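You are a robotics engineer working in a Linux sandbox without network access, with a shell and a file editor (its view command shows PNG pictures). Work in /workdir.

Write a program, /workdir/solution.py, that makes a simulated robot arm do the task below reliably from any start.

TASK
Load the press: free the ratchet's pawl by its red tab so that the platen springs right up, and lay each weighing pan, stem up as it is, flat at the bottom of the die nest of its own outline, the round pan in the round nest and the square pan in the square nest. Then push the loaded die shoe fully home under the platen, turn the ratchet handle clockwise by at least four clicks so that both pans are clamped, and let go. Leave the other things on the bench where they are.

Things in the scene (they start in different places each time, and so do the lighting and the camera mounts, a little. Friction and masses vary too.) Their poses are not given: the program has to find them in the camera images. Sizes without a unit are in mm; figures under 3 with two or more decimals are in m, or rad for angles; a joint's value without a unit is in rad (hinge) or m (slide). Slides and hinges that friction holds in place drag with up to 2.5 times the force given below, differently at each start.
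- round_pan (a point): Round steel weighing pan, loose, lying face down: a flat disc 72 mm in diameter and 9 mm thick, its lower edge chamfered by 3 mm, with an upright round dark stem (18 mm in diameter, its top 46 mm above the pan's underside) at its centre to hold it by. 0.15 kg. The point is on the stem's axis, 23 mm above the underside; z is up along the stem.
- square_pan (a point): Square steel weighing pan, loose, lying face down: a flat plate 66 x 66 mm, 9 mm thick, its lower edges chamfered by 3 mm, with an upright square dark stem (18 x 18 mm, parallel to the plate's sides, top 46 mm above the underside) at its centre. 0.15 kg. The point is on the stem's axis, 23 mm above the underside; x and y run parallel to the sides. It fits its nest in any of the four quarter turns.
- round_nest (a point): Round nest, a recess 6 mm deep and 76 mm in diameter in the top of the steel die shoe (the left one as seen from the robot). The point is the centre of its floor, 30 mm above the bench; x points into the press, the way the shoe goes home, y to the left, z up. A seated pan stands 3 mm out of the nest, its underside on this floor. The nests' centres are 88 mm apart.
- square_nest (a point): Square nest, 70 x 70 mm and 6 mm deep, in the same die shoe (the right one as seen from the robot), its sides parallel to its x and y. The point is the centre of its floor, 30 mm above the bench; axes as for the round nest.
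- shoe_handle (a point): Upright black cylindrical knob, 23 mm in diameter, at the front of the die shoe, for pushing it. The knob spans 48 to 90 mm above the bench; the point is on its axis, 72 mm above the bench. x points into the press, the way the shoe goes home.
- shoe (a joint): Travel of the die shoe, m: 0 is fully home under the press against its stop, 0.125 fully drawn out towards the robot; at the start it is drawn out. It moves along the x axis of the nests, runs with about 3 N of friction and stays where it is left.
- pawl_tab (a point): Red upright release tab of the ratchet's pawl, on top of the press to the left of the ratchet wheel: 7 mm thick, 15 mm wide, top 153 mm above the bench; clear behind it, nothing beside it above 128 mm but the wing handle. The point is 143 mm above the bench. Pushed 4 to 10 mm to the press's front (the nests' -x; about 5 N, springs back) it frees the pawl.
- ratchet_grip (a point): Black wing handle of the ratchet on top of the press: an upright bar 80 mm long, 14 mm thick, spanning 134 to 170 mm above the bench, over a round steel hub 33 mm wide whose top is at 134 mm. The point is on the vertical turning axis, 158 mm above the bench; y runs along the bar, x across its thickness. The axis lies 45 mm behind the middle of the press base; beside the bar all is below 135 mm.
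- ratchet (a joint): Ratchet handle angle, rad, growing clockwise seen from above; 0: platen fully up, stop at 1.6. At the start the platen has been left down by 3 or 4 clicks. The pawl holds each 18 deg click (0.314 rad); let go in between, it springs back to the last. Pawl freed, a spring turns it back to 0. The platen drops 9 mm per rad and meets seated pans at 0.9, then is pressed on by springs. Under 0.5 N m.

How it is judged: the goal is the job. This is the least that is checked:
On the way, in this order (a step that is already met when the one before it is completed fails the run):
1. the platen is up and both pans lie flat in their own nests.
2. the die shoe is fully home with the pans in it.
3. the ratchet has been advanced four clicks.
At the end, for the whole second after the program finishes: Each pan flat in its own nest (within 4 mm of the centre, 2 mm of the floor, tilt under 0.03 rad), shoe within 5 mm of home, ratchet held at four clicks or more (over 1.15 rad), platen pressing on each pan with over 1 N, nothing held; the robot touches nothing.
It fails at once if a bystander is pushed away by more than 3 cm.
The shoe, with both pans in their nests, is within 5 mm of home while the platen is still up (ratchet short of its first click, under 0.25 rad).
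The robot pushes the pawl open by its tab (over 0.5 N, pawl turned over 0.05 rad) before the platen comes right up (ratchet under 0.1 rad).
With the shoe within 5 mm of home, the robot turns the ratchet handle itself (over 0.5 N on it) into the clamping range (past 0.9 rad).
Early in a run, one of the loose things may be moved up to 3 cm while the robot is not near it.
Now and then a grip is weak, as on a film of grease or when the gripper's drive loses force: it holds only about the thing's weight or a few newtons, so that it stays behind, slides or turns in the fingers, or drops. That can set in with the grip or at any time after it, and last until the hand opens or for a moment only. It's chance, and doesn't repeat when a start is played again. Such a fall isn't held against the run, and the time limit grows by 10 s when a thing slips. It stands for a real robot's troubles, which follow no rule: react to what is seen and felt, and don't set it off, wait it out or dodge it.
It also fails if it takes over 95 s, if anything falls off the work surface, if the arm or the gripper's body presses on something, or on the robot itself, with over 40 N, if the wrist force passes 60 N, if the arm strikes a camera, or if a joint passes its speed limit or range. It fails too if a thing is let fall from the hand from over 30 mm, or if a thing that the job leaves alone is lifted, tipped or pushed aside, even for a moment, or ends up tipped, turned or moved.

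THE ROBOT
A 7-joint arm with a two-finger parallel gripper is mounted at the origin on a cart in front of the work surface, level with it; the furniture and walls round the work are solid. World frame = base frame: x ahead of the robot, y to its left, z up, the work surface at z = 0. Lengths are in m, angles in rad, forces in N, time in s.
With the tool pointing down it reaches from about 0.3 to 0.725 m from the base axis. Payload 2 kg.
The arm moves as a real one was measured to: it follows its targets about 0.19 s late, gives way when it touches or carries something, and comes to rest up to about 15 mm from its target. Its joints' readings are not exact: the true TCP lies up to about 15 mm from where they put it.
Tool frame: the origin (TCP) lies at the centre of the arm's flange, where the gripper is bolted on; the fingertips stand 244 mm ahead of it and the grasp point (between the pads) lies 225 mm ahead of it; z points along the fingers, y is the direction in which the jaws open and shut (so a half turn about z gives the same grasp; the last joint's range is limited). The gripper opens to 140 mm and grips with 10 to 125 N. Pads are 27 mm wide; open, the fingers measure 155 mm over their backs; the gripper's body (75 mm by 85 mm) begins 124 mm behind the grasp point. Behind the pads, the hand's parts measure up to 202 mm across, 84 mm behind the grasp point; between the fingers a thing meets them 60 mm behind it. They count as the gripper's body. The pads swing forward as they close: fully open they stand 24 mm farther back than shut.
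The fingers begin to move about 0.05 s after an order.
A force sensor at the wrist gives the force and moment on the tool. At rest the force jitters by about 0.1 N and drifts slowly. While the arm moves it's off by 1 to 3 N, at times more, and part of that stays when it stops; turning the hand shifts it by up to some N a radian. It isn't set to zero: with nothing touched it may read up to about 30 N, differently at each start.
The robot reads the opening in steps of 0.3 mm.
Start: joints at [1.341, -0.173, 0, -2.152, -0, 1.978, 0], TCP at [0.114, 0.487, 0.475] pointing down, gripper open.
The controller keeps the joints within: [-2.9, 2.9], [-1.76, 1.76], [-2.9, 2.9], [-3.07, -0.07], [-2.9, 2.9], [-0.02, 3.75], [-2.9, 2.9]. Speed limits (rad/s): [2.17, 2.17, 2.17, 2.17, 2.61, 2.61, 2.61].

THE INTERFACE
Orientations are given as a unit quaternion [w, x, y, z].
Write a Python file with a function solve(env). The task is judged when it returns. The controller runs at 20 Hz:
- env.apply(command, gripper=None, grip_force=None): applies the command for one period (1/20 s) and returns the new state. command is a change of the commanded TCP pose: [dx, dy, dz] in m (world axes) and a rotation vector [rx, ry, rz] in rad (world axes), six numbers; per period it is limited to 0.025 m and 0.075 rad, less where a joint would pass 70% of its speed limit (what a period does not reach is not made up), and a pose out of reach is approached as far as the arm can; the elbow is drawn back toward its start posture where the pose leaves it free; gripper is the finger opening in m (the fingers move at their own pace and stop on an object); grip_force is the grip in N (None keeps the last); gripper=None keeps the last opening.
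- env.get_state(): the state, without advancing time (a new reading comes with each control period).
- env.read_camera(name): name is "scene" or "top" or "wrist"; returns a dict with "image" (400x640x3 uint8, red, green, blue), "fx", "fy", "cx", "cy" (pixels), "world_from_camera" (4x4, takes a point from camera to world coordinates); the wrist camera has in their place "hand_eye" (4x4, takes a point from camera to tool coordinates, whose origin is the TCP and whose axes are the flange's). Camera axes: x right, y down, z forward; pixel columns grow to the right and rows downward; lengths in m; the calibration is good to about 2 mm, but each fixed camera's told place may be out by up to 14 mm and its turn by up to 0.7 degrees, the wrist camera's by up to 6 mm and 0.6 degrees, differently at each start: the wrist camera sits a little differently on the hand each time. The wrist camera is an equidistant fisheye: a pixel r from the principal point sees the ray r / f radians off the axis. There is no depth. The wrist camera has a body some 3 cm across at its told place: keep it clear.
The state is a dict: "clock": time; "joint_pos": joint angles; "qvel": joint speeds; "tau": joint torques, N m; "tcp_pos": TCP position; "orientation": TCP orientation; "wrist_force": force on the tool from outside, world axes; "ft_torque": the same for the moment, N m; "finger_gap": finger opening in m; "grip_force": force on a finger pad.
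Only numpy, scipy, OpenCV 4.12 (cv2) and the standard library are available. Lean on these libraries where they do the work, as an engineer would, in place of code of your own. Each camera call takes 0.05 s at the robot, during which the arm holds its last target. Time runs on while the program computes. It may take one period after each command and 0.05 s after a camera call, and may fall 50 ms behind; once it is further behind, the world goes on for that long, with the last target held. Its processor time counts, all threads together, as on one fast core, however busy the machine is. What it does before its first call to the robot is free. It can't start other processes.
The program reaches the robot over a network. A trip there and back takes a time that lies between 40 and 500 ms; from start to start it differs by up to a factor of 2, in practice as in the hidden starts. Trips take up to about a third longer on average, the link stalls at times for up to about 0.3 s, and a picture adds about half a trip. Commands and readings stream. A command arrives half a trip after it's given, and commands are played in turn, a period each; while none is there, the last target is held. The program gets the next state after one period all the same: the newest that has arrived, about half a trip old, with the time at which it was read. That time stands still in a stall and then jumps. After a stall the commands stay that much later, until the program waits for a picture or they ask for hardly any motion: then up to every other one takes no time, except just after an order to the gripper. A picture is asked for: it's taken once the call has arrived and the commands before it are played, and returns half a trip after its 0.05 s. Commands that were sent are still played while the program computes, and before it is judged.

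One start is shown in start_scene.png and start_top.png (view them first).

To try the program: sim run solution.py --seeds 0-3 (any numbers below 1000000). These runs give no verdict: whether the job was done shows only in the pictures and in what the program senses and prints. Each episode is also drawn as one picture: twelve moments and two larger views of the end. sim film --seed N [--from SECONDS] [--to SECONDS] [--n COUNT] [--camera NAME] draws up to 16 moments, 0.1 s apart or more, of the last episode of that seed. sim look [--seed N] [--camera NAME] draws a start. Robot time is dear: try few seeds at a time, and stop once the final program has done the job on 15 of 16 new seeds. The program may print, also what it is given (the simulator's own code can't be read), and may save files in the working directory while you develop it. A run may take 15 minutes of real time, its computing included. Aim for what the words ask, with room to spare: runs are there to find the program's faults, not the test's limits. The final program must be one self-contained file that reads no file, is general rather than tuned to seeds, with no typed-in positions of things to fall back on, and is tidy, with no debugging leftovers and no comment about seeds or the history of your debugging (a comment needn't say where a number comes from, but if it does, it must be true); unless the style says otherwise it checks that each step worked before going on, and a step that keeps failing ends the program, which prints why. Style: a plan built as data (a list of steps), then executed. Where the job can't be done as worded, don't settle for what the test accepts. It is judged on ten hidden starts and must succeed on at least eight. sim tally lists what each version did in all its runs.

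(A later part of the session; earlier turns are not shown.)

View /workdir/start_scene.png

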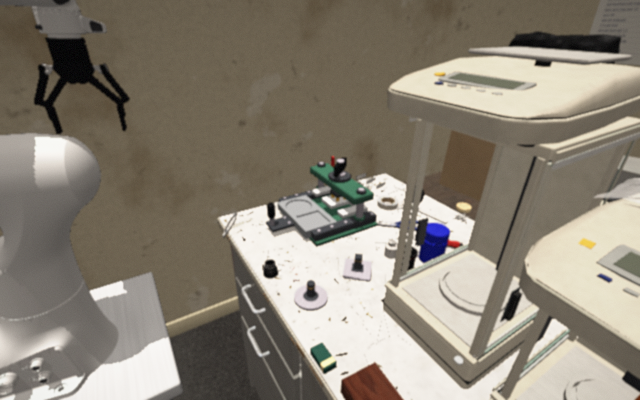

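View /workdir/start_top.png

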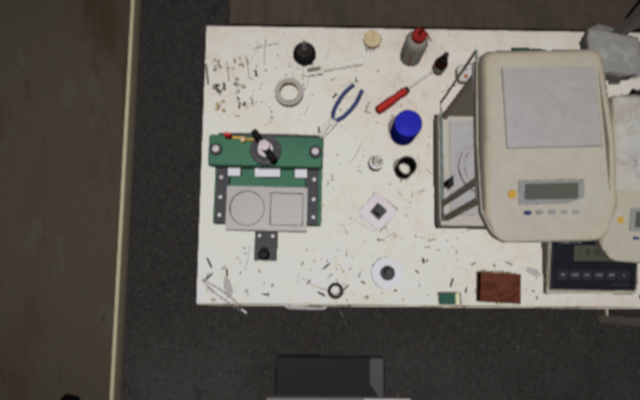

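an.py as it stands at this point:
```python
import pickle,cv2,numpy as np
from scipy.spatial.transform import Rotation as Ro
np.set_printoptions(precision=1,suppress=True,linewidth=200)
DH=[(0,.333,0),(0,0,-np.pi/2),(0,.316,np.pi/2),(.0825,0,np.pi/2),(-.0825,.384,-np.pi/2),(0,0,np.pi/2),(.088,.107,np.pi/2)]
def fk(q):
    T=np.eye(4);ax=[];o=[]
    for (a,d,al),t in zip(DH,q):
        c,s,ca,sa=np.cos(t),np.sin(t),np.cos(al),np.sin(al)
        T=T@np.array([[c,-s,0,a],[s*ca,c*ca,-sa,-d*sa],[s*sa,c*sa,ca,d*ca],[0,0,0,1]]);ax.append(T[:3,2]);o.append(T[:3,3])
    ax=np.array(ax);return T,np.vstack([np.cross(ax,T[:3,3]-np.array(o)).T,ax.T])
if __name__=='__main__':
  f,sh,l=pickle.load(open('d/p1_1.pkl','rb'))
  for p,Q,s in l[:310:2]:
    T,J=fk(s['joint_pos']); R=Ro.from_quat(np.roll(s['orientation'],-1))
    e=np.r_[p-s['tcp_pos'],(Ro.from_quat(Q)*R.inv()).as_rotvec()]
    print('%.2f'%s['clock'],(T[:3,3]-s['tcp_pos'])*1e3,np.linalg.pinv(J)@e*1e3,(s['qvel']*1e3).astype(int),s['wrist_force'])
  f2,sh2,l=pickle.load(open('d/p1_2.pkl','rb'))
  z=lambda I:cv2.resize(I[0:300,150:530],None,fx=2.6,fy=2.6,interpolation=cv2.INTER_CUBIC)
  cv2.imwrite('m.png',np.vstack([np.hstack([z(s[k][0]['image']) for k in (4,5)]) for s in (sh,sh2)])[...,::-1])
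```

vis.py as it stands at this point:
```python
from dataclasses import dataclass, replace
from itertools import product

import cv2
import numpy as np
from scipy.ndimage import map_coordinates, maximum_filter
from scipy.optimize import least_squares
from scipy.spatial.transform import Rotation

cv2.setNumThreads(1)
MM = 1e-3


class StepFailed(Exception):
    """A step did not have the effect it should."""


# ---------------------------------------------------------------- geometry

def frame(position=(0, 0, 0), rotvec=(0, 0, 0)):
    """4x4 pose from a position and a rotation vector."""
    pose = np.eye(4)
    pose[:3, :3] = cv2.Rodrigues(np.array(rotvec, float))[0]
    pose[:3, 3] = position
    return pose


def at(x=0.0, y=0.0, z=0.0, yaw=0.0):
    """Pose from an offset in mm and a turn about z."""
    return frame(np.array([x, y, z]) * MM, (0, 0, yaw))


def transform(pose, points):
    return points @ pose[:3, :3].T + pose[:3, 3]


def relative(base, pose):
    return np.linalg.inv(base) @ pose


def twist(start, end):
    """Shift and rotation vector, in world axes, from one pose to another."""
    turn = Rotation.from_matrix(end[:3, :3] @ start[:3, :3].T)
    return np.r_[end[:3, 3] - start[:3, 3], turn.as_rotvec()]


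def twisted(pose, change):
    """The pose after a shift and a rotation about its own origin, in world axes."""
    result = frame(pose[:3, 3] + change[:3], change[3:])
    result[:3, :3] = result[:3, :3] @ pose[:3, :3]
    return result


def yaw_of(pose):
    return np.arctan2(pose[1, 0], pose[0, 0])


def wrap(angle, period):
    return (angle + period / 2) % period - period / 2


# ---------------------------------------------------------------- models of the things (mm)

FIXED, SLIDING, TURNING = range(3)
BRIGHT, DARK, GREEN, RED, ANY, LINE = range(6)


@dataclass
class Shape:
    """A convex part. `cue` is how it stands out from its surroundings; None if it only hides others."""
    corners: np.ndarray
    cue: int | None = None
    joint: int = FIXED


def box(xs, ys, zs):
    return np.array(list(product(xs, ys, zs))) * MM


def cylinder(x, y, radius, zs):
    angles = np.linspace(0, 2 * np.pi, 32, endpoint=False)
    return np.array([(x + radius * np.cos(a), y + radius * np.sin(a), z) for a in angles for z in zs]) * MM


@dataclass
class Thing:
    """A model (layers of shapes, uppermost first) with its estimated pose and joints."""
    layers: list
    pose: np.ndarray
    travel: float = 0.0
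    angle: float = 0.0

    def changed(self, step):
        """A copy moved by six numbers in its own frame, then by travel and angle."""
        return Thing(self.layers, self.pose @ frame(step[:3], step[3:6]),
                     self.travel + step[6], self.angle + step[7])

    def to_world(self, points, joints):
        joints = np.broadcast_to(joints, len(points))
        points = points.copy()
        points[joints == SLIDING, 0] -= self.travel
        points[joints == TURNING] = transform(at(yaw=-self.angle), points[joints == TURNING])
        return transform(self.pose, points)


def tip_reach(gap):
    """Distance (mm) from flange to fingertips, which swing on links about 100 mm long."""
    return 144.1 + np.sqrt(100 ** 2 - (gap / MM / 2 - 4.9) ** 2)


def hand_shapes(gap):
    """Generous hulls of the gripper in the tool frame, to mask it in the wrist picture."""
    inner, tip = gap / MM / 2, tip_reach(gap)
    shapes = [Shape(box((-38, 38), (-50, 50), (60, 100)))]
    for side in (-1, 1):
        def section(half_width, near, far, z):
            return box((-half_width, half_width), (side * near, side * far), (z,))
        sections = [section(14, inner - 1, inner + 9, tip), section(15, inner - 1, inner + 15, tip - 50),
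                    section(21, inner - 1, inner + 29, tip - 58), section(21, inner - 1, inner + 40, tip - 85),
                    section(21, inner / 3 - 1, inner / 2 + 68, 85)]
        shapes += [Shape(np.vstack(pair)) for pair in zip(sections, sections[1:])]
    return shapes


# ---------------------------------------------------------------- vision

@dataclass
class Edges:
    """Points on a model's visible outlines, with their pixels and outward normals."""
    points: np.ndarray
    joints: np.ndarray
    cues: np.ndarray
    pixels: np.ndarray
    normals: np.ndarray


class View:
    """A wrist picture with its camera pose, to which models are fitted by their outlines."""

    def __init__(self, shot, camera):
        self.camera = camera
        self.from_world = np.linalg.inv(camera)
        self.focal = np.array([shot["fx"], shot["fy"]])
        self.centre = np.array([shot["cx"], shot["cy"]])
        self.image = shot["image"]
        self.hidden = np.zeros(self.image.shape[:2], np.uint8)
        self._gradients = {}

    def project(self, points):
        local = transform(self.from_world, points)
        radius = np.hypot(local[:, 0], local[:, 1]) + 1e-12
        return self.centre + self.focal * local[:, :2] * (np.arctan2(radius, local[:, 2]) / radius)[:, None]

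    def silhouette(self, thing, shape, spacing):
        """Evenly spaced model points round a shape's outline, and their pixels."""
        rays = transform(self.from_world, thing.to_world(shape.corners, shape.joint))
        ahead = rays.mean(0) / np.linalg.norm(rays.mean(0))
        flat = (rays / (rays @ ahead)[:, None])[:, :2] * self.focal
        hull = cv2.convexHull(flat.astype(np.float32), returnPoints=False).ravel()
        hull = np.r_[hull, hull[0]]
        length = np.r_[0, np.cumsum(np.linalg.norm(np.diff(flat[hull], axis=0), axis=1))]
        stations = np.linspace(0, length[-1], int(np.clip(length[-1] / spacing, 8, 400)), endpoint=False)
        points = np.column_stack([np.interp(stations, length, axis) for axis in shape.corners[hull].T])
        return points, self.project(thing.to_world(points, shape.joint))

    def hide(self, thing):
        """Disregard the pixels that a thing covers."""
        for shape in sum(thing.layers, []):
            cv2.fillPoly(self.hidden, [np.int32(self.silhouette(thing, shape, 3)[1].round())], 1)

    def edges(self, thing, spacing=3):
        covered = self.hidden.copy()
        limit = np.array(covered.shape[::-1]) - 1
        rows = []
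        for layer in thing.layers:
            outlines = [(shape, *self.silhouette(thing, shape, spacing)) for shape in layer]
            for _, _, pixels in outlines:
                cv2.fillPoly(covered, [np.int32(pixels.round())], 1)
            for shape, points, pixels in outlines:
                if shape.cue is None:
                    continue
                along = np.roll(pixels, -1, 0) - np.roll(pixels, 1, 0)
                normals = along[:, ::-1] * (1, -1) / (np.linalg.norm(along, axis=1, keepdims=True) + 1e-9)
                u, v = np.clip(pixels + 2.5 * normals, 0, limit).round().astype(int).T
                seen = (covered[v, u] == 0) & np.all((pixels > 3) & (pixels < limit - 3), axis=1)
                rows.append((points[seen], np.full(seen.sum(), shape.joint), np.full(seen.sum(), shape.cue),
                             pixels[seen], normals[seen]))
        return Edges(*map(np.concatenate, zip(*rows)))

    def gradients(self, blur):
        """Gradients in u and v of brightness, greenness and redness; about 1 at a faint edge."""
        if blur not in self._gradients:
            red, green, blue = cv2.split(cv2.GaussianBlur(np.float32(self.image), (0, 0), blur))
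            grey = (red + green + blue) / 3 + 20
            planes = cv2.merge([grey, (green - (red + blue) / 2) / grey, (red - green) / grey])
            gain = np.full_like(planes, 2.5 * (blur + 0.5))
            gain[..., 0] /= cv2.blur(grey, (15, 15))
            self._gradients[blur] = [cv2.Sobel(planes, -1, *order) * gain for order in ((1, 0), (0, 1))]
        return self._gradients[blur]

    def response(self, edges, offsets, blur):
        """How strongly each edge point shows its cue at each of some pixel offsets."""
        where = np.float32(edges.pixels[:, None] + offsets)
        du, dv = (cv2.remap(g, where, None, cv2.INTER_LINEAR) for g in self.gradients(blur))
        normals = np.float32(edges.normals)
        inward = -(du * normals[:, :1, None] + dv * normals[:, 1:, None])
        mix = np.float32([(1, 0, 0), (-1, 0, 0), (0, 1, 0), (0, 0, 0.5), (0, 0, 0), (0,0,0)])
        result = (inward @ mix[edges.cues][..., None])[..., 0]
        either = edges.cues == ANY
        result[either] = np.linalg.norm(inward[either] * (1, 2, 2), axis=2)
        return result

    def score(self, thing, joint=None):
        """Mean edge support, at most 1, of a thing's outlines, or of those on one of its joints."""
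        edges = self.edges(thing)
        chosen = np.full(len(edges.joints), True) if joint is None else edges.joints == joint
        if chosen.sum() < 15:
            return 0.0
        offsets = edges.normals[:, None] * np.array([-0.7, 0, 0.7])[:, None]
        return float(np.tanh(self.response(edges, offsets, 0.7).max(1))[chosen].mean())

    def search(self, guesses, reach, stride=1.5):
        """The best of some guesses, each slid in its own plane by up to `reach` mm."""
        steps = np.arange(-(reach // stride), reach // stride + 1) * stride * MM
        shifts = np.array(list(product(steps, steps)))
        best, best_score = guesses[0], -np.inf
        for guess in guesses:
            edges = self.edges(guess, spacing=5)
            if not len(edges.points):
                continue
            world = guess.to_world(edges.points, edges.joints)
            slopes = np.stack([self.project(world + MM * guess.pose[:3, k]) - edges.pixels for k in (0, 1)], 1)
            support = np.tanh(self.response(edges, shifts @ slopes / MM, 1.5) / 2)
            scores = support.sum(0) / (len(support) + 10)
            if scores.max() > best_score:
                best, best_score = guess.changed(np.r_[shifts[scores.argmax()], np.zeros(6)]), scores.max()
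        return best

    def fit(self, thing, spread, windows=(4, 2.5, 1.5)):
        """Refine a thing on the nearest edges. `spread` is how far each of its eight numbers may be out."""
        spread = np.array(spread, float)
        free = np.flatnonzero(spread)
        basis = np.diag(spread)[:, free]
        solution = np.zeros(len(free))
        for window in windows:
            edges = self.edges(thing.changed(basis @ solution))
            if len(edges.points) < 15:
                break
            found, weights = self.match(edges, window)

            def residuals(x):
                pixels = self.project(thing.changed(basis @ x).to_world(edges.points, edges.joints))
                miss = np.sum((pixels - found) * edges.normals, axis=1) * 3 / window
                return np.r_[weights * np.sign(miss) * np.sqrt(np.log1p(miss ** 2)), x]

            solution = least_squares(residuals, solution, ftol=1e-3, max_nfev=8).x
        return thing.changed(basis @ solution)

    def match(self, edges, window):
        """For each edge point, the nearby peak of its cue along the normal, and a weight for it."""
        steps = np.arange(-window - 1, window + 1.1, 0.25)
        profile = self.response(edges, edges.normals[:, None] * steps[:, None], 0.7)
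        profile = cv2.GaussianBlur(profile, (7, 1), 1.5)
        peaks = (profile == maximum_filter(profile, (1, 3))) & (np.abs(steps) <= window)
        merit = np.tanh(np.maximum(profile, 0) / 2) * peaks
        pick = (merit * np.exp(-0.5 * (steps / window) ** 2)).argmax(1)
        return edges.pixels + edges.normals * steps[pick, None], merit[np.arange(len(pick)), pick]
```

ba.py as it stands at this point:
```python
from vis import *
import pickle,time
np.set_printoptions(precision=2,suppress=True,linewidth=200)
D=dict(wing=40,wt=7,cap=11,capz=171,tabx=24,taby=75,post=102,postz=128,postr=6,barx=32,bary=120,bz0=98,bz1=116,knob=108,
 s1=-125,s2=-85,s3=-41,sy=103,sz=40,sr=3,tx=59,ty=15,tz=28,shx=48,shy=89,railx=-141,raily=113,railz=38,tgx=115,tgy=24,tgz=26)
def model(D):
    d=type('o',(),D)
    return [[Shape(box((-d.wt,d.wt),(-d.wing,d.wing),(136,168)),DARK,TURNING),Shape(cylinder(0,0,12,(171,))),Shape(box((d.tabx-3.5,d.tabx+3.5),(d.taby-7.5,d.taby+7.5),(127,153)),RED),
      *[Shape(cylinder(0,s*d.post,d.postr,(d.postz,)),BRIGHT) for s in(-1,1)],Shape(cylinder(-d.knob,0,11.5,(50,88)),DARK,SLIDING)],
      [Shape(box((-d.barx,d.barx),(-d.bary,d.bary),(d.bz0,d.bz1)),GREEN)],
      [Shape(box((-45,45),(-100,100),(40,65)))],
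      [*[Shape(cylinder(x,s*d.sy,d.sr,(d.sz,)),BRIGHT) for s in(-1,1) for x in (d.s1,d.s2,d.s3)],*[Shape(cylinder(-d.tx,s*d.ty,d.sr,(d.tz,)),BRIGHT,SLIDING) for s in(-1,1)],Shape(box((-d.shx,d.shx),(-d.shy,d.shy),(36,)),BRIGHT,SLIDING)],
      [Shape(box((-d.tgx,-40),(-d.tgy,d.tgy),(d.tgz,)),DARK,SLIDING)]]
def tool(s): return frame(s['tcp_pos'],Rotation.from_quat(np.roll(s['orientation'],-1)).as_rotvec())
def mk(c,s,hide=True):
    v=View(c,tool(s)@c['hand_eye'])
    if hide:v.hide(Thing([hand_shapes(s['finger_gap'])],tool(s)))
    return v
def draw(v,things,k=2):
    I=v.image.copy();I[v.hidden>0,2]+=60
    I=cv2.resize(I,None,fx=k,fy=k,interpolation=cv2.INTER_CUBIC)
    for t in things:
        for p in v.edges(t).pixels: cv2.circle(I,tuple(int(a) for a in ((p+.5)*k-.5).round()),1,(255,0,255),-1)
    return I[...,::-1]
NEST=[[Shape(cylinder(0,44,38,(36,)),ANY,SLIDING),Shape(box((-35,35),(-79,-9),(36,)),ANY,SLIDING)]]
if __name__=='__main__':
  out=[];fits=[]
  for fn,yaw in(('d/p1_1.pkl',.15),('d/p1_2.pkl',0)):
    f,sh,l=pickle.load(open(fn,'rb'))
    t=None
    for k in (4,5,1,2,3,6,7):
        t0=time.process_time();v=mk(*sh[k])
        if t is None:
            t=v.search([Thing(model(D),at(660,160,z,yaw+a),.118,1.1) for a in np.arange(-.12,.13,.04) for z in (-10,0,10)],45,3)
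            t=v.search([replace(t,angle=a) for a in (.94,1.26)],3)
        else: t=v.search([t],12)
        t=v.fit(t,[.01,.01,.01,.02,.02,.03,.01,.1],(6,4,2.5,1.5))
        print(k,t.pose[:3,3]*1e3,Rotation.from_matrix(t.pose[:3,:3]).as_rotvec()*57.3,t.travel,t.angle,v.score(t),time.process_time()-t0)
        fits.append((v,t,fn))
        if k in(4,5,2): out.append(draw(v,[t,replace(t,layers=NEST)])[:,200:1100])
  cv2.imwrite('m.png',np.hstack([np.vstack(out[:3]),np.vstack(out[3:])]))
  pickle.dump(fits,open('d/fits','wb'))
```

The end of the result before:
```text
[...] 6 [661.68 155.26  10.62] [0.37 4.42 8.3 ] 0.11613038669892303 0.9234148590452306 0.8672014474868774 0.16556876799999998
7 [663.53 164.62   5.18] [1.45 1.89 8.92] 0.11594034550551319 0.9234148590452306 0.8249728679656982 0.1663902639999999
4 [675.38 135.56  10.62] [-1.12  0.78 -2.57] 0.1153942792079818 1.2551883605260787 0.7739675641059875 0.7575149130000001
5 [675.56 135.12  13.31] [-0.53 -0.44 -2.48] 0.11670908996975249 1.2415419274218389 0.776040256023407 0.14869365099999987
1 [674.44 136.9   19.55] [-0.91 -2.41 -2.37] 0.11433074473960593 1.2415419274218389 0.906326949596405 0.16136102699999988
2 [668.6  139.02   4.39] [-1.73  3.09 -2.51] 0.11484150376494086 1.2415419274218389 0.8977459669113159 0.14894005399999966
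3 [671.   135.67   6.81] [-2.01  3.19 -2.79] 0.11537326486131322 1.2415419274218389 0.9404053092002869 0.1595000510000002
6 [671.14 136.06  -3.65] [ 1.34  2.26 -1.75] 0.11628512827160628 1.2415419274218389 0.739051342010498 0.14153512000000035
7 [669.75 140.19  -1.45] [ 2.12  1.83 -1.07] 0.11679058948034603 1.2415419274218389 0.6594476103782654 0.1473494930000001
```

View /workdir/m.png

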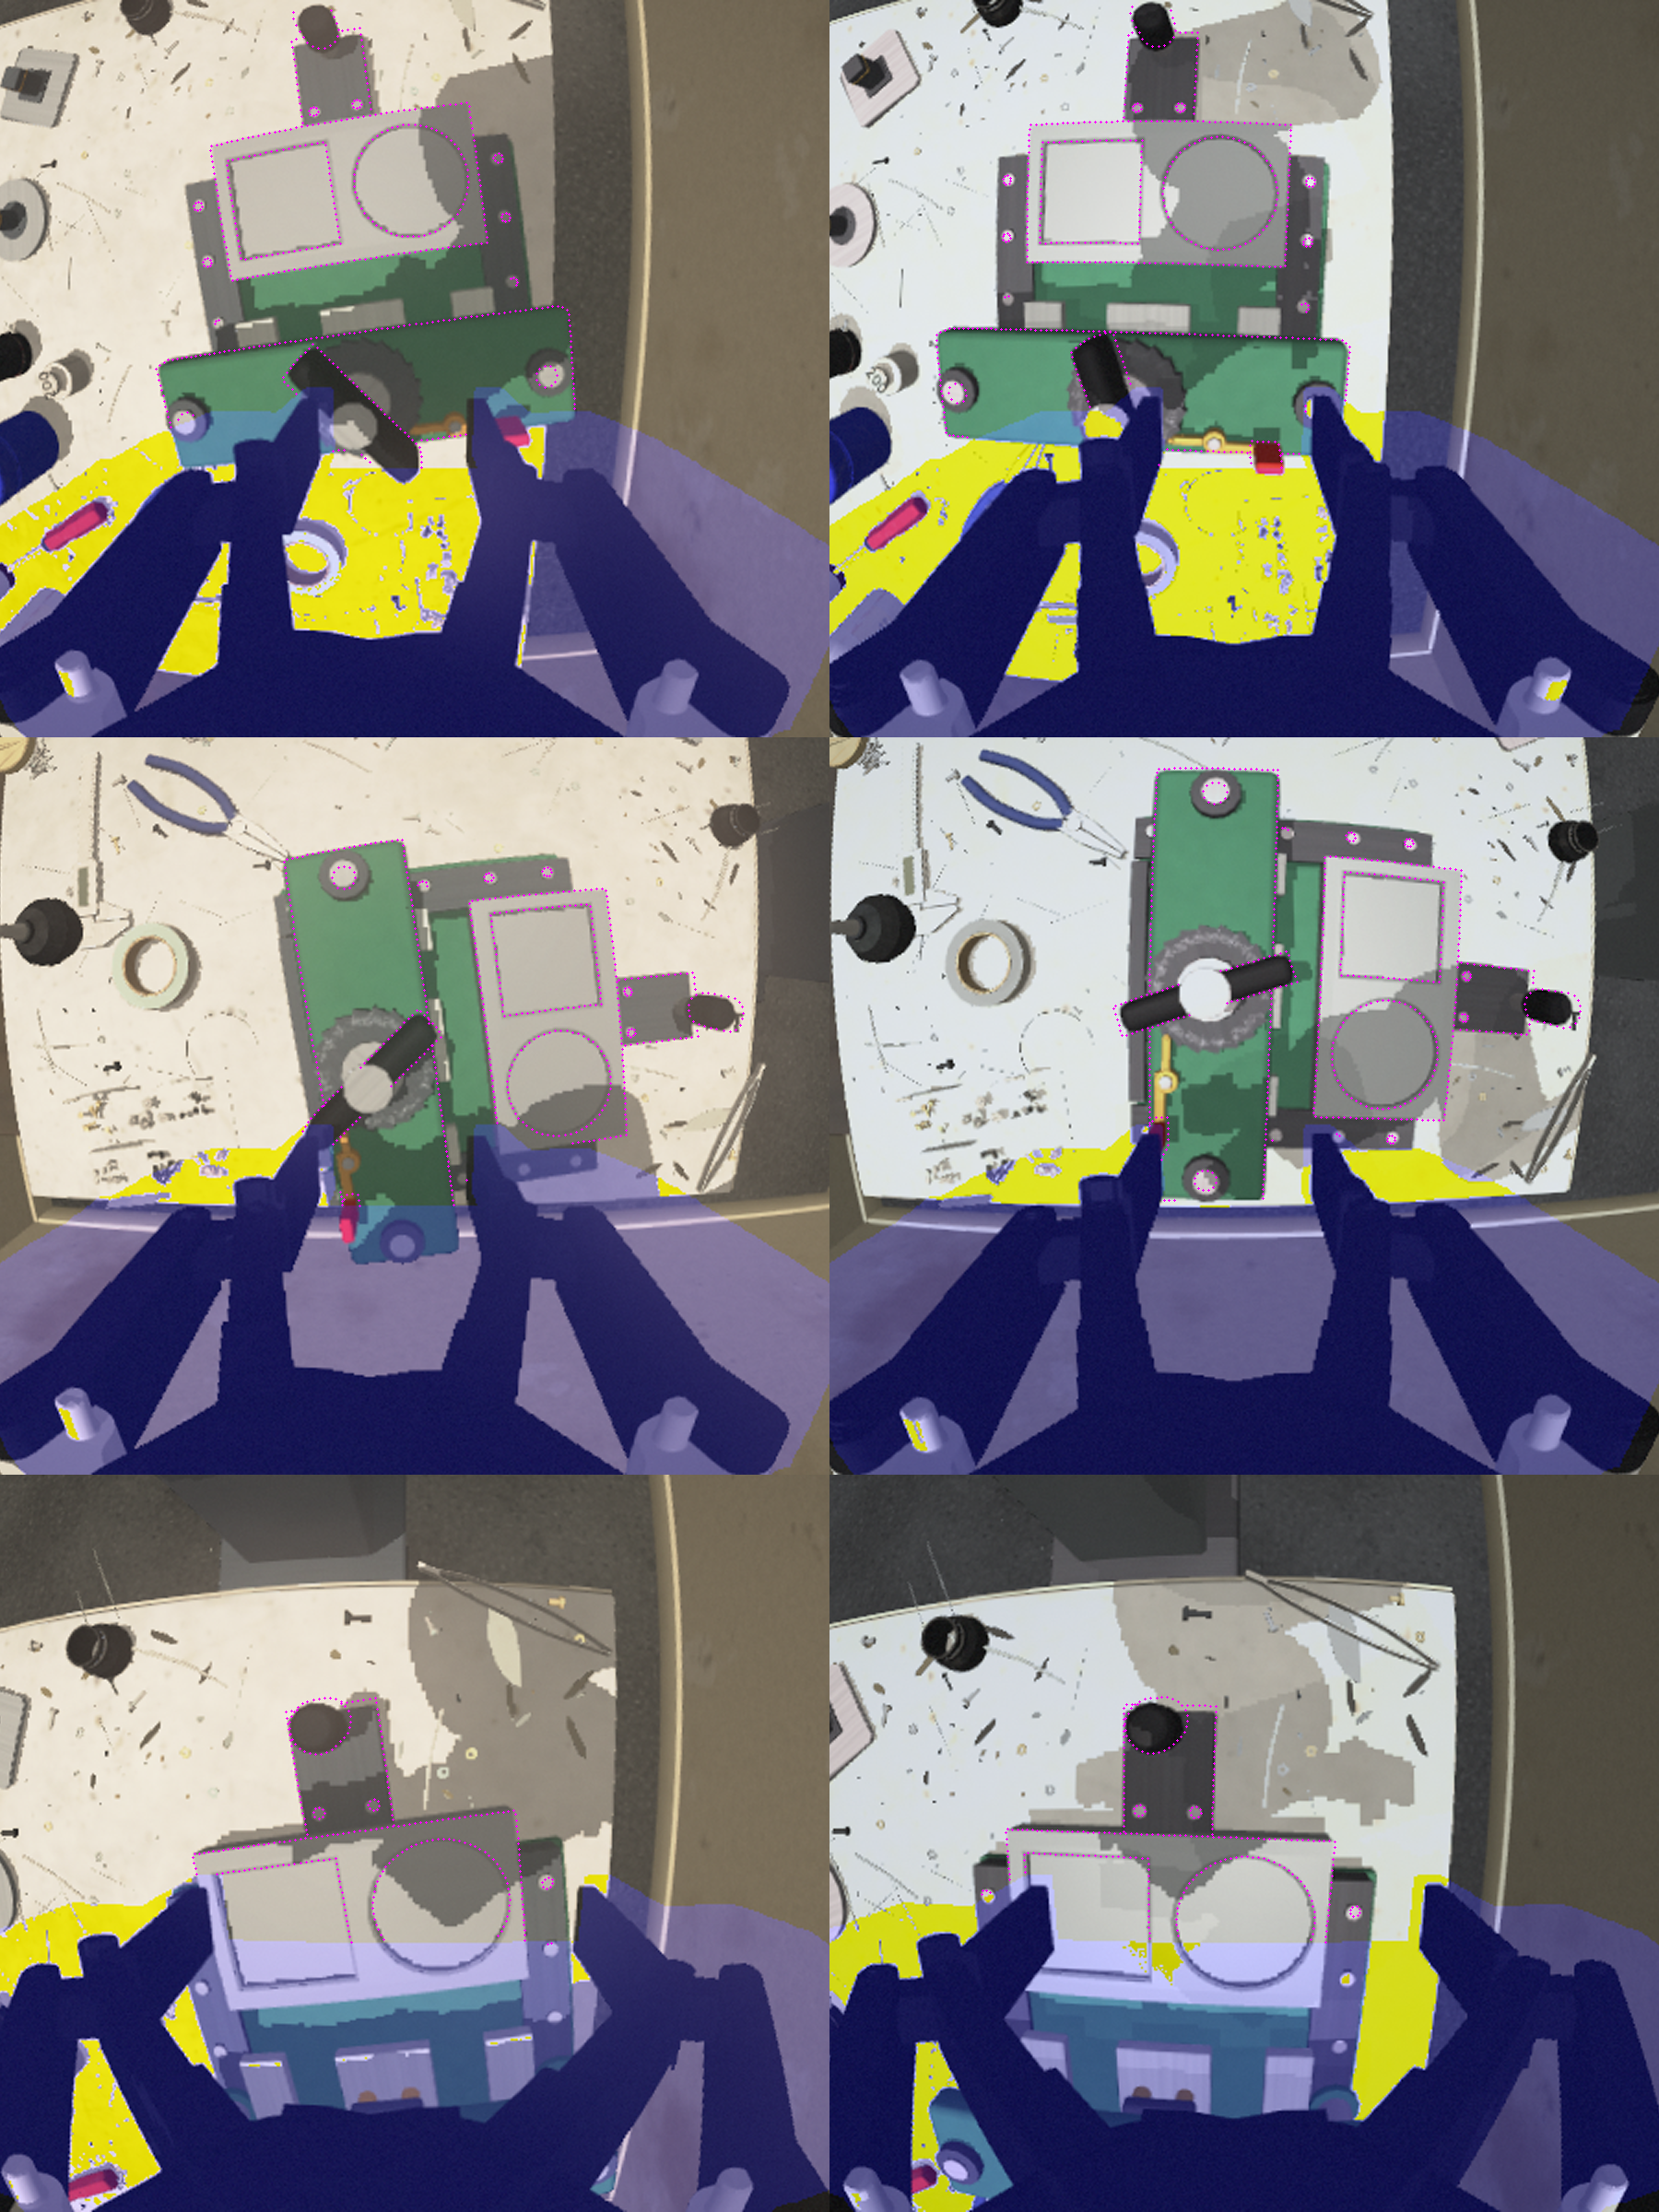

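```bash
cd /workdir; export OMP_NUM_THREADS=1; python3 - <<'E'
s=open('vis.py').read()
a=s.index("    shapes = [Shape(box((-38, 38)");b=s.index("        shapes += [Shape(np.vstack(pair))")
s=s[:a]+'''    shapes = [Shape(box((-8, 38), (-40, 40), (60, 102)))]
    for side in (-1, 1):
        def section(half_width, near, far, z):
            return box((-half_width, half_width), (side * near, side * far), (z,))
        sections = [section(14, inner - 1, inner + 9, tip), section(14, inner - 1, inner + 10, tip - 45),
                    section(15, inner - 1, inner + 22, tip - 50), section(15, inner - 1, inner + 30, tip - 75),
                    section(14, inner / 5, inner / 3 + 66, 100)]
'''+s[b:]
open('vis.py','w').write(s)
E
cat > ba2.py <<'E'
from ba import *
from an import fk
np.set_printoptions(precision=2,suppress=True,linewidth=200)
fits=pickle.load(open('d/fits','rb'))
D.update(kr=11.5,kz=88,wz=168,nr=38,ns=35,nx=0,nz=35,fo=.5,ft=7.5,fx=13.5,cr=16,cs=14,cz=11,stz=46,pr=36,ps=33)
def mods(D,gap):
    d=type('o',(),D);m=model(D)
    tip=tip_reach(gap);g=gap*500
    F=[[Shape(box((-d.fx,d.fx),(s*(g+d.fo),s*(g+d.ft)),(tip-40,tip)),DARK) for s in(-1,1)]+[Shape(box((-15,15),(s*(g-1),s*(g+22)),(tip-70,tip-38))) for s in(-1,1)]]
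    R=[[Shape(cylinder(0,0,9,(10,d.stz)),DARK),Shape(cylinder(0,0,d.cr,(9,d.cz)),DARK)],[Shape(cylinder(0,0,d.pr,(9,)),ANY)]]
    S=[[Shape(box((-9,9),(-9,9),(10,d.stz)),DARK),Shape(box((-d.cs,d.cs),(-d.cs,d.cs),(9,d.cz)),DARK)],[Shape(box((-d.ps,d.ps),(-d.ps,d.ps),(9,)),ANY)]]
    return [m,F,R,S]
seeds=[]
for i,fn in enumerate(('d/p1_1.pkl','d/p1_2.pkl')):
    f,sh,l=pickle.load(open(fn,'rb'));t=fits[7*i][1];v=mk(*sh[8]);M=mods(D,0)
    r=v.search([Thing(M[2],at(545,-85,5))],45,2);q=v.search([Thing(M[3],at(420,-80,5,a)) for a in np.arange(0,1.57,.15)],45,2)
    r=v.fit(r,[.01,.01,.01,0,0,0,0,0]);q=v.fit(q,[.01,.01,.01,0,0,.1,0,0]);print(r.pose[:3,3]*1e3,q.pose[:3,3]*1e3,v.score(r),v.score(q))
    seeds.append((sh,[t,None,r,q]))
names=list(D);x0=np.array(list(D.values()),float);nD=len(D)
sig=np.r_[[.01]*3,[1e-5]*2,.05,.01,.1, [.01]*2,1e-5,[.01]*2,.1, [.003]*3,[.005]*3,[.005]*7]
def geo(y,sd,k):
    sh,T=sd;y=y*sig;c,s=sh[k]
    tl=fk(s['joint_pos']+y[20:27])[0]
    def flat(t,a):return at(*(t.pose[:2,3]+a[:2])*1e3,0,yaw_of(t.pose)+a[2])
    return tl@c['hand_eye']@frame(y[14:17],y[17:20]),[Thing(0,flat(T[0],y[[0,1,5]]),T[0].travel+y[6],T[0].angle+y[7]),Thing(0,tl),Thing(0,flat(T[2],y[8:11])),Thing(0,flat(T[3],y[11:14]))]
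x=np.zeros(nD+27*len(seeds))
for it,win in enumerate((4,3,3,2,2,1.5,1.5)):
    Dd=dict(zip(names,x0+x[:nD]*4));obs=[];ims=[]
    for i,sd in enumerate(seeds):
        for k,(c,s) in enumerate(sd[0]):
            cam,T=geo(x[nD+27*i:][:27],sd,k);M=mods(Dd,s['finger_gap']);v=View(c,cam);o=[];dr=[]
            for j in (1,0,2,3):
                t=replace(T[j],layers=M[j])
                if it<1:
                    t=v.fit(v.search([t],12),[.005]*3+[.005]*3+[0,0])
                dr.append(t)
                for n,shp in enumerate(sum(M[j],[])):
                    if shp.cue is None: continue
                    e=v.edges(replace(t,layers=[[a if a is shp else replace(a,cue=None) for a in L] for L in M[j]]))
                    if len(e.points)<3: continue
                    fo,w=v.match(e,win);lo,hi=shp.corners.min(0),shp.corners.max(0)
                    o.append((j,n,(e.points-lo)/(hi-lo+1e-12),e,fo,w))
                if j==1:v.hide(Thing([hand_shapes(s['finger_gap'])],t.pose))
            obs.append((i,k,v,o));ims.append((v,dr))
    cache={}
    def res(x):
        r=[x];Dd=dict(zip(names,x0+x[:nD]*4))
        for i,k,v,o in obs:
            cam,T=geo(x[nD+27*i:][:27],seeds[i],k);v.from_world=np.linalg.inv(cam);g=seeds[i][0][k][1]['finger_gap'];key=(x[:nD].tobytes(),g)
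            if key not in cache: cache[key]=[[(a.corners.min(0),np.ptp(a.corners,axis=0)) for a in sum(m,[])] for m in mods(Dd,g)]
            for j,n,fr,e,fo,w in o:
                lo,sz=cache[key][j][n];m=((v.project(T[j].to_world(lo+fr*sz,e.joints))-fo)*e.normals).sum(1)*(3/win if it else .2)
                r.append(w*np.sign(m)*np.sqrt(np.log1p(m*m)))
        return np.concatenate(r)
    S=least_squares(res,x,max_nfev=5,method='lm' if 0 else 'dogbox',x_scale=10);x=S.x;print(S.cost,len(S.fun))
sd=np.sqrt(np.diag(np.linalg.inv(S.jac.T@S.jac)))
print({n:(round(float(a),1),round(float(b*4),1)) for n,a,b in zip(names,x0+x[:nD]*4,sd)})
for i in range(len(seeds)):
    y=x[nD+27*i:][:27];print((y*sig*1e3)[14:]);t=geo(y,seeds[i],0)[1][0];print(t.travel,t.angle,t.pose[:3,3]*1e3)
res(x)
out=[draw(*ims[9*i+k])[:600,200:1100] for i in(0,1) for k in (4,2,8)]
cv2.imwrite('m.png',np.hstack([np.vstack(out[:3]),np.vstack(out[3:])]))
E
sed -i 's/I\[v.hidden>0,2\]+=60/I[v.hidden>0,2]=120/' ba.py; time python3 ba2.py
```

View /workdir/m.png

```text
[554.64 -53.9    4.94] [ 439.77 -115.79   11.24] 0.14145450294017792 0.8797472715377808
[567. -43.   5.] [ 432.45 -104.13    1.35] 0.0 0.7572963237762451
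103.68799053462445 8487
577.9864219094433 8519
581.702016780516 8547
861.5313034482076 8565
846.3999926604696 8549
1034.8772769842417 8535
1008.4191352050584 8525
{'wing': (38.9, 0.1), 'wt': (6.4, 0.1), 'cap': (11.0, 4.0), 'capz': (171.0, 4.0), 'tabx': (24.6, 0.2), 'taby': (77.0, 0.2), 'post': (105.3, 0.1), 'postz': (126.7, 0.2), 'postr': (7.1, 0.1), 'barx': (33.3, 0.1), 'bary': (121.0, 0.1), 'bz0': (95.5, 0.3), 'bz1': (113.2, 0.3), 'knob': (105.3, 0.1), 's1': (-130.2, 0.1), 's2': (-90.1, 0.1), 's3': (-45.3, 0.1), 'sy': (104.2, 0.1), 'sz': (37.5, 0.2), 'sr': (3.8, 0.0), 'tx': (60.1, 0.1), 'ty': (15.0, 0.1), 'tz': (26.5, 0.2), 'shx': (49.2, 0.0), 'shy': (90.2, 0.0), 'railx': (-141.0, 4.0), 'raily': (113.0, 4.0), 'railz': (38.0, 4.0), 'tgx': (115.4, 0.1), 'tgy': (25.6, 0.0), 'tgz': (18.5, 0.2), 'kr': (11.5, 4.0), 'kz': (88.0, 4.0), 'wz': (168.0, 4.0), 'nr': (38.0, 4.0), 'ns': (35.0, 4.0), 'nx': (-0.0, 4.0), 'nz': (35.0, 4.0), 'fo': (0.2, 0.0), 'ft': (7.1, 0.0), 'fx': (12.9, 0.0), 'cr': (13.4, 0.6), 'cs': (13.9, 0.1), 'cz': (10.9, 0.4), 'stz': (44.5, 0.2), 'pr': (37.5, 0.3), 'ps': (33.2, 0.0)}
[  4.57  -3.14   1.3    2.22  -0.56   3.23  -2.32  -2.13   3.04  -5.03  18.91 -12.48 -10.76]
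0.1226040039693197 0.9275091344676238 [666.08 181.43   0.  ]
[ -1.69  -1.99   5.35   2.77   1.15   2.49  -4.77  -1.61   3.5   -3.74  18.7  -13.12 -10.15]
0.12026785816009035 1.2456778912349158 [667.91 138.98   0.  ]

real	2m42.648s
user	2m40.289s
sys	0m2.248s
```

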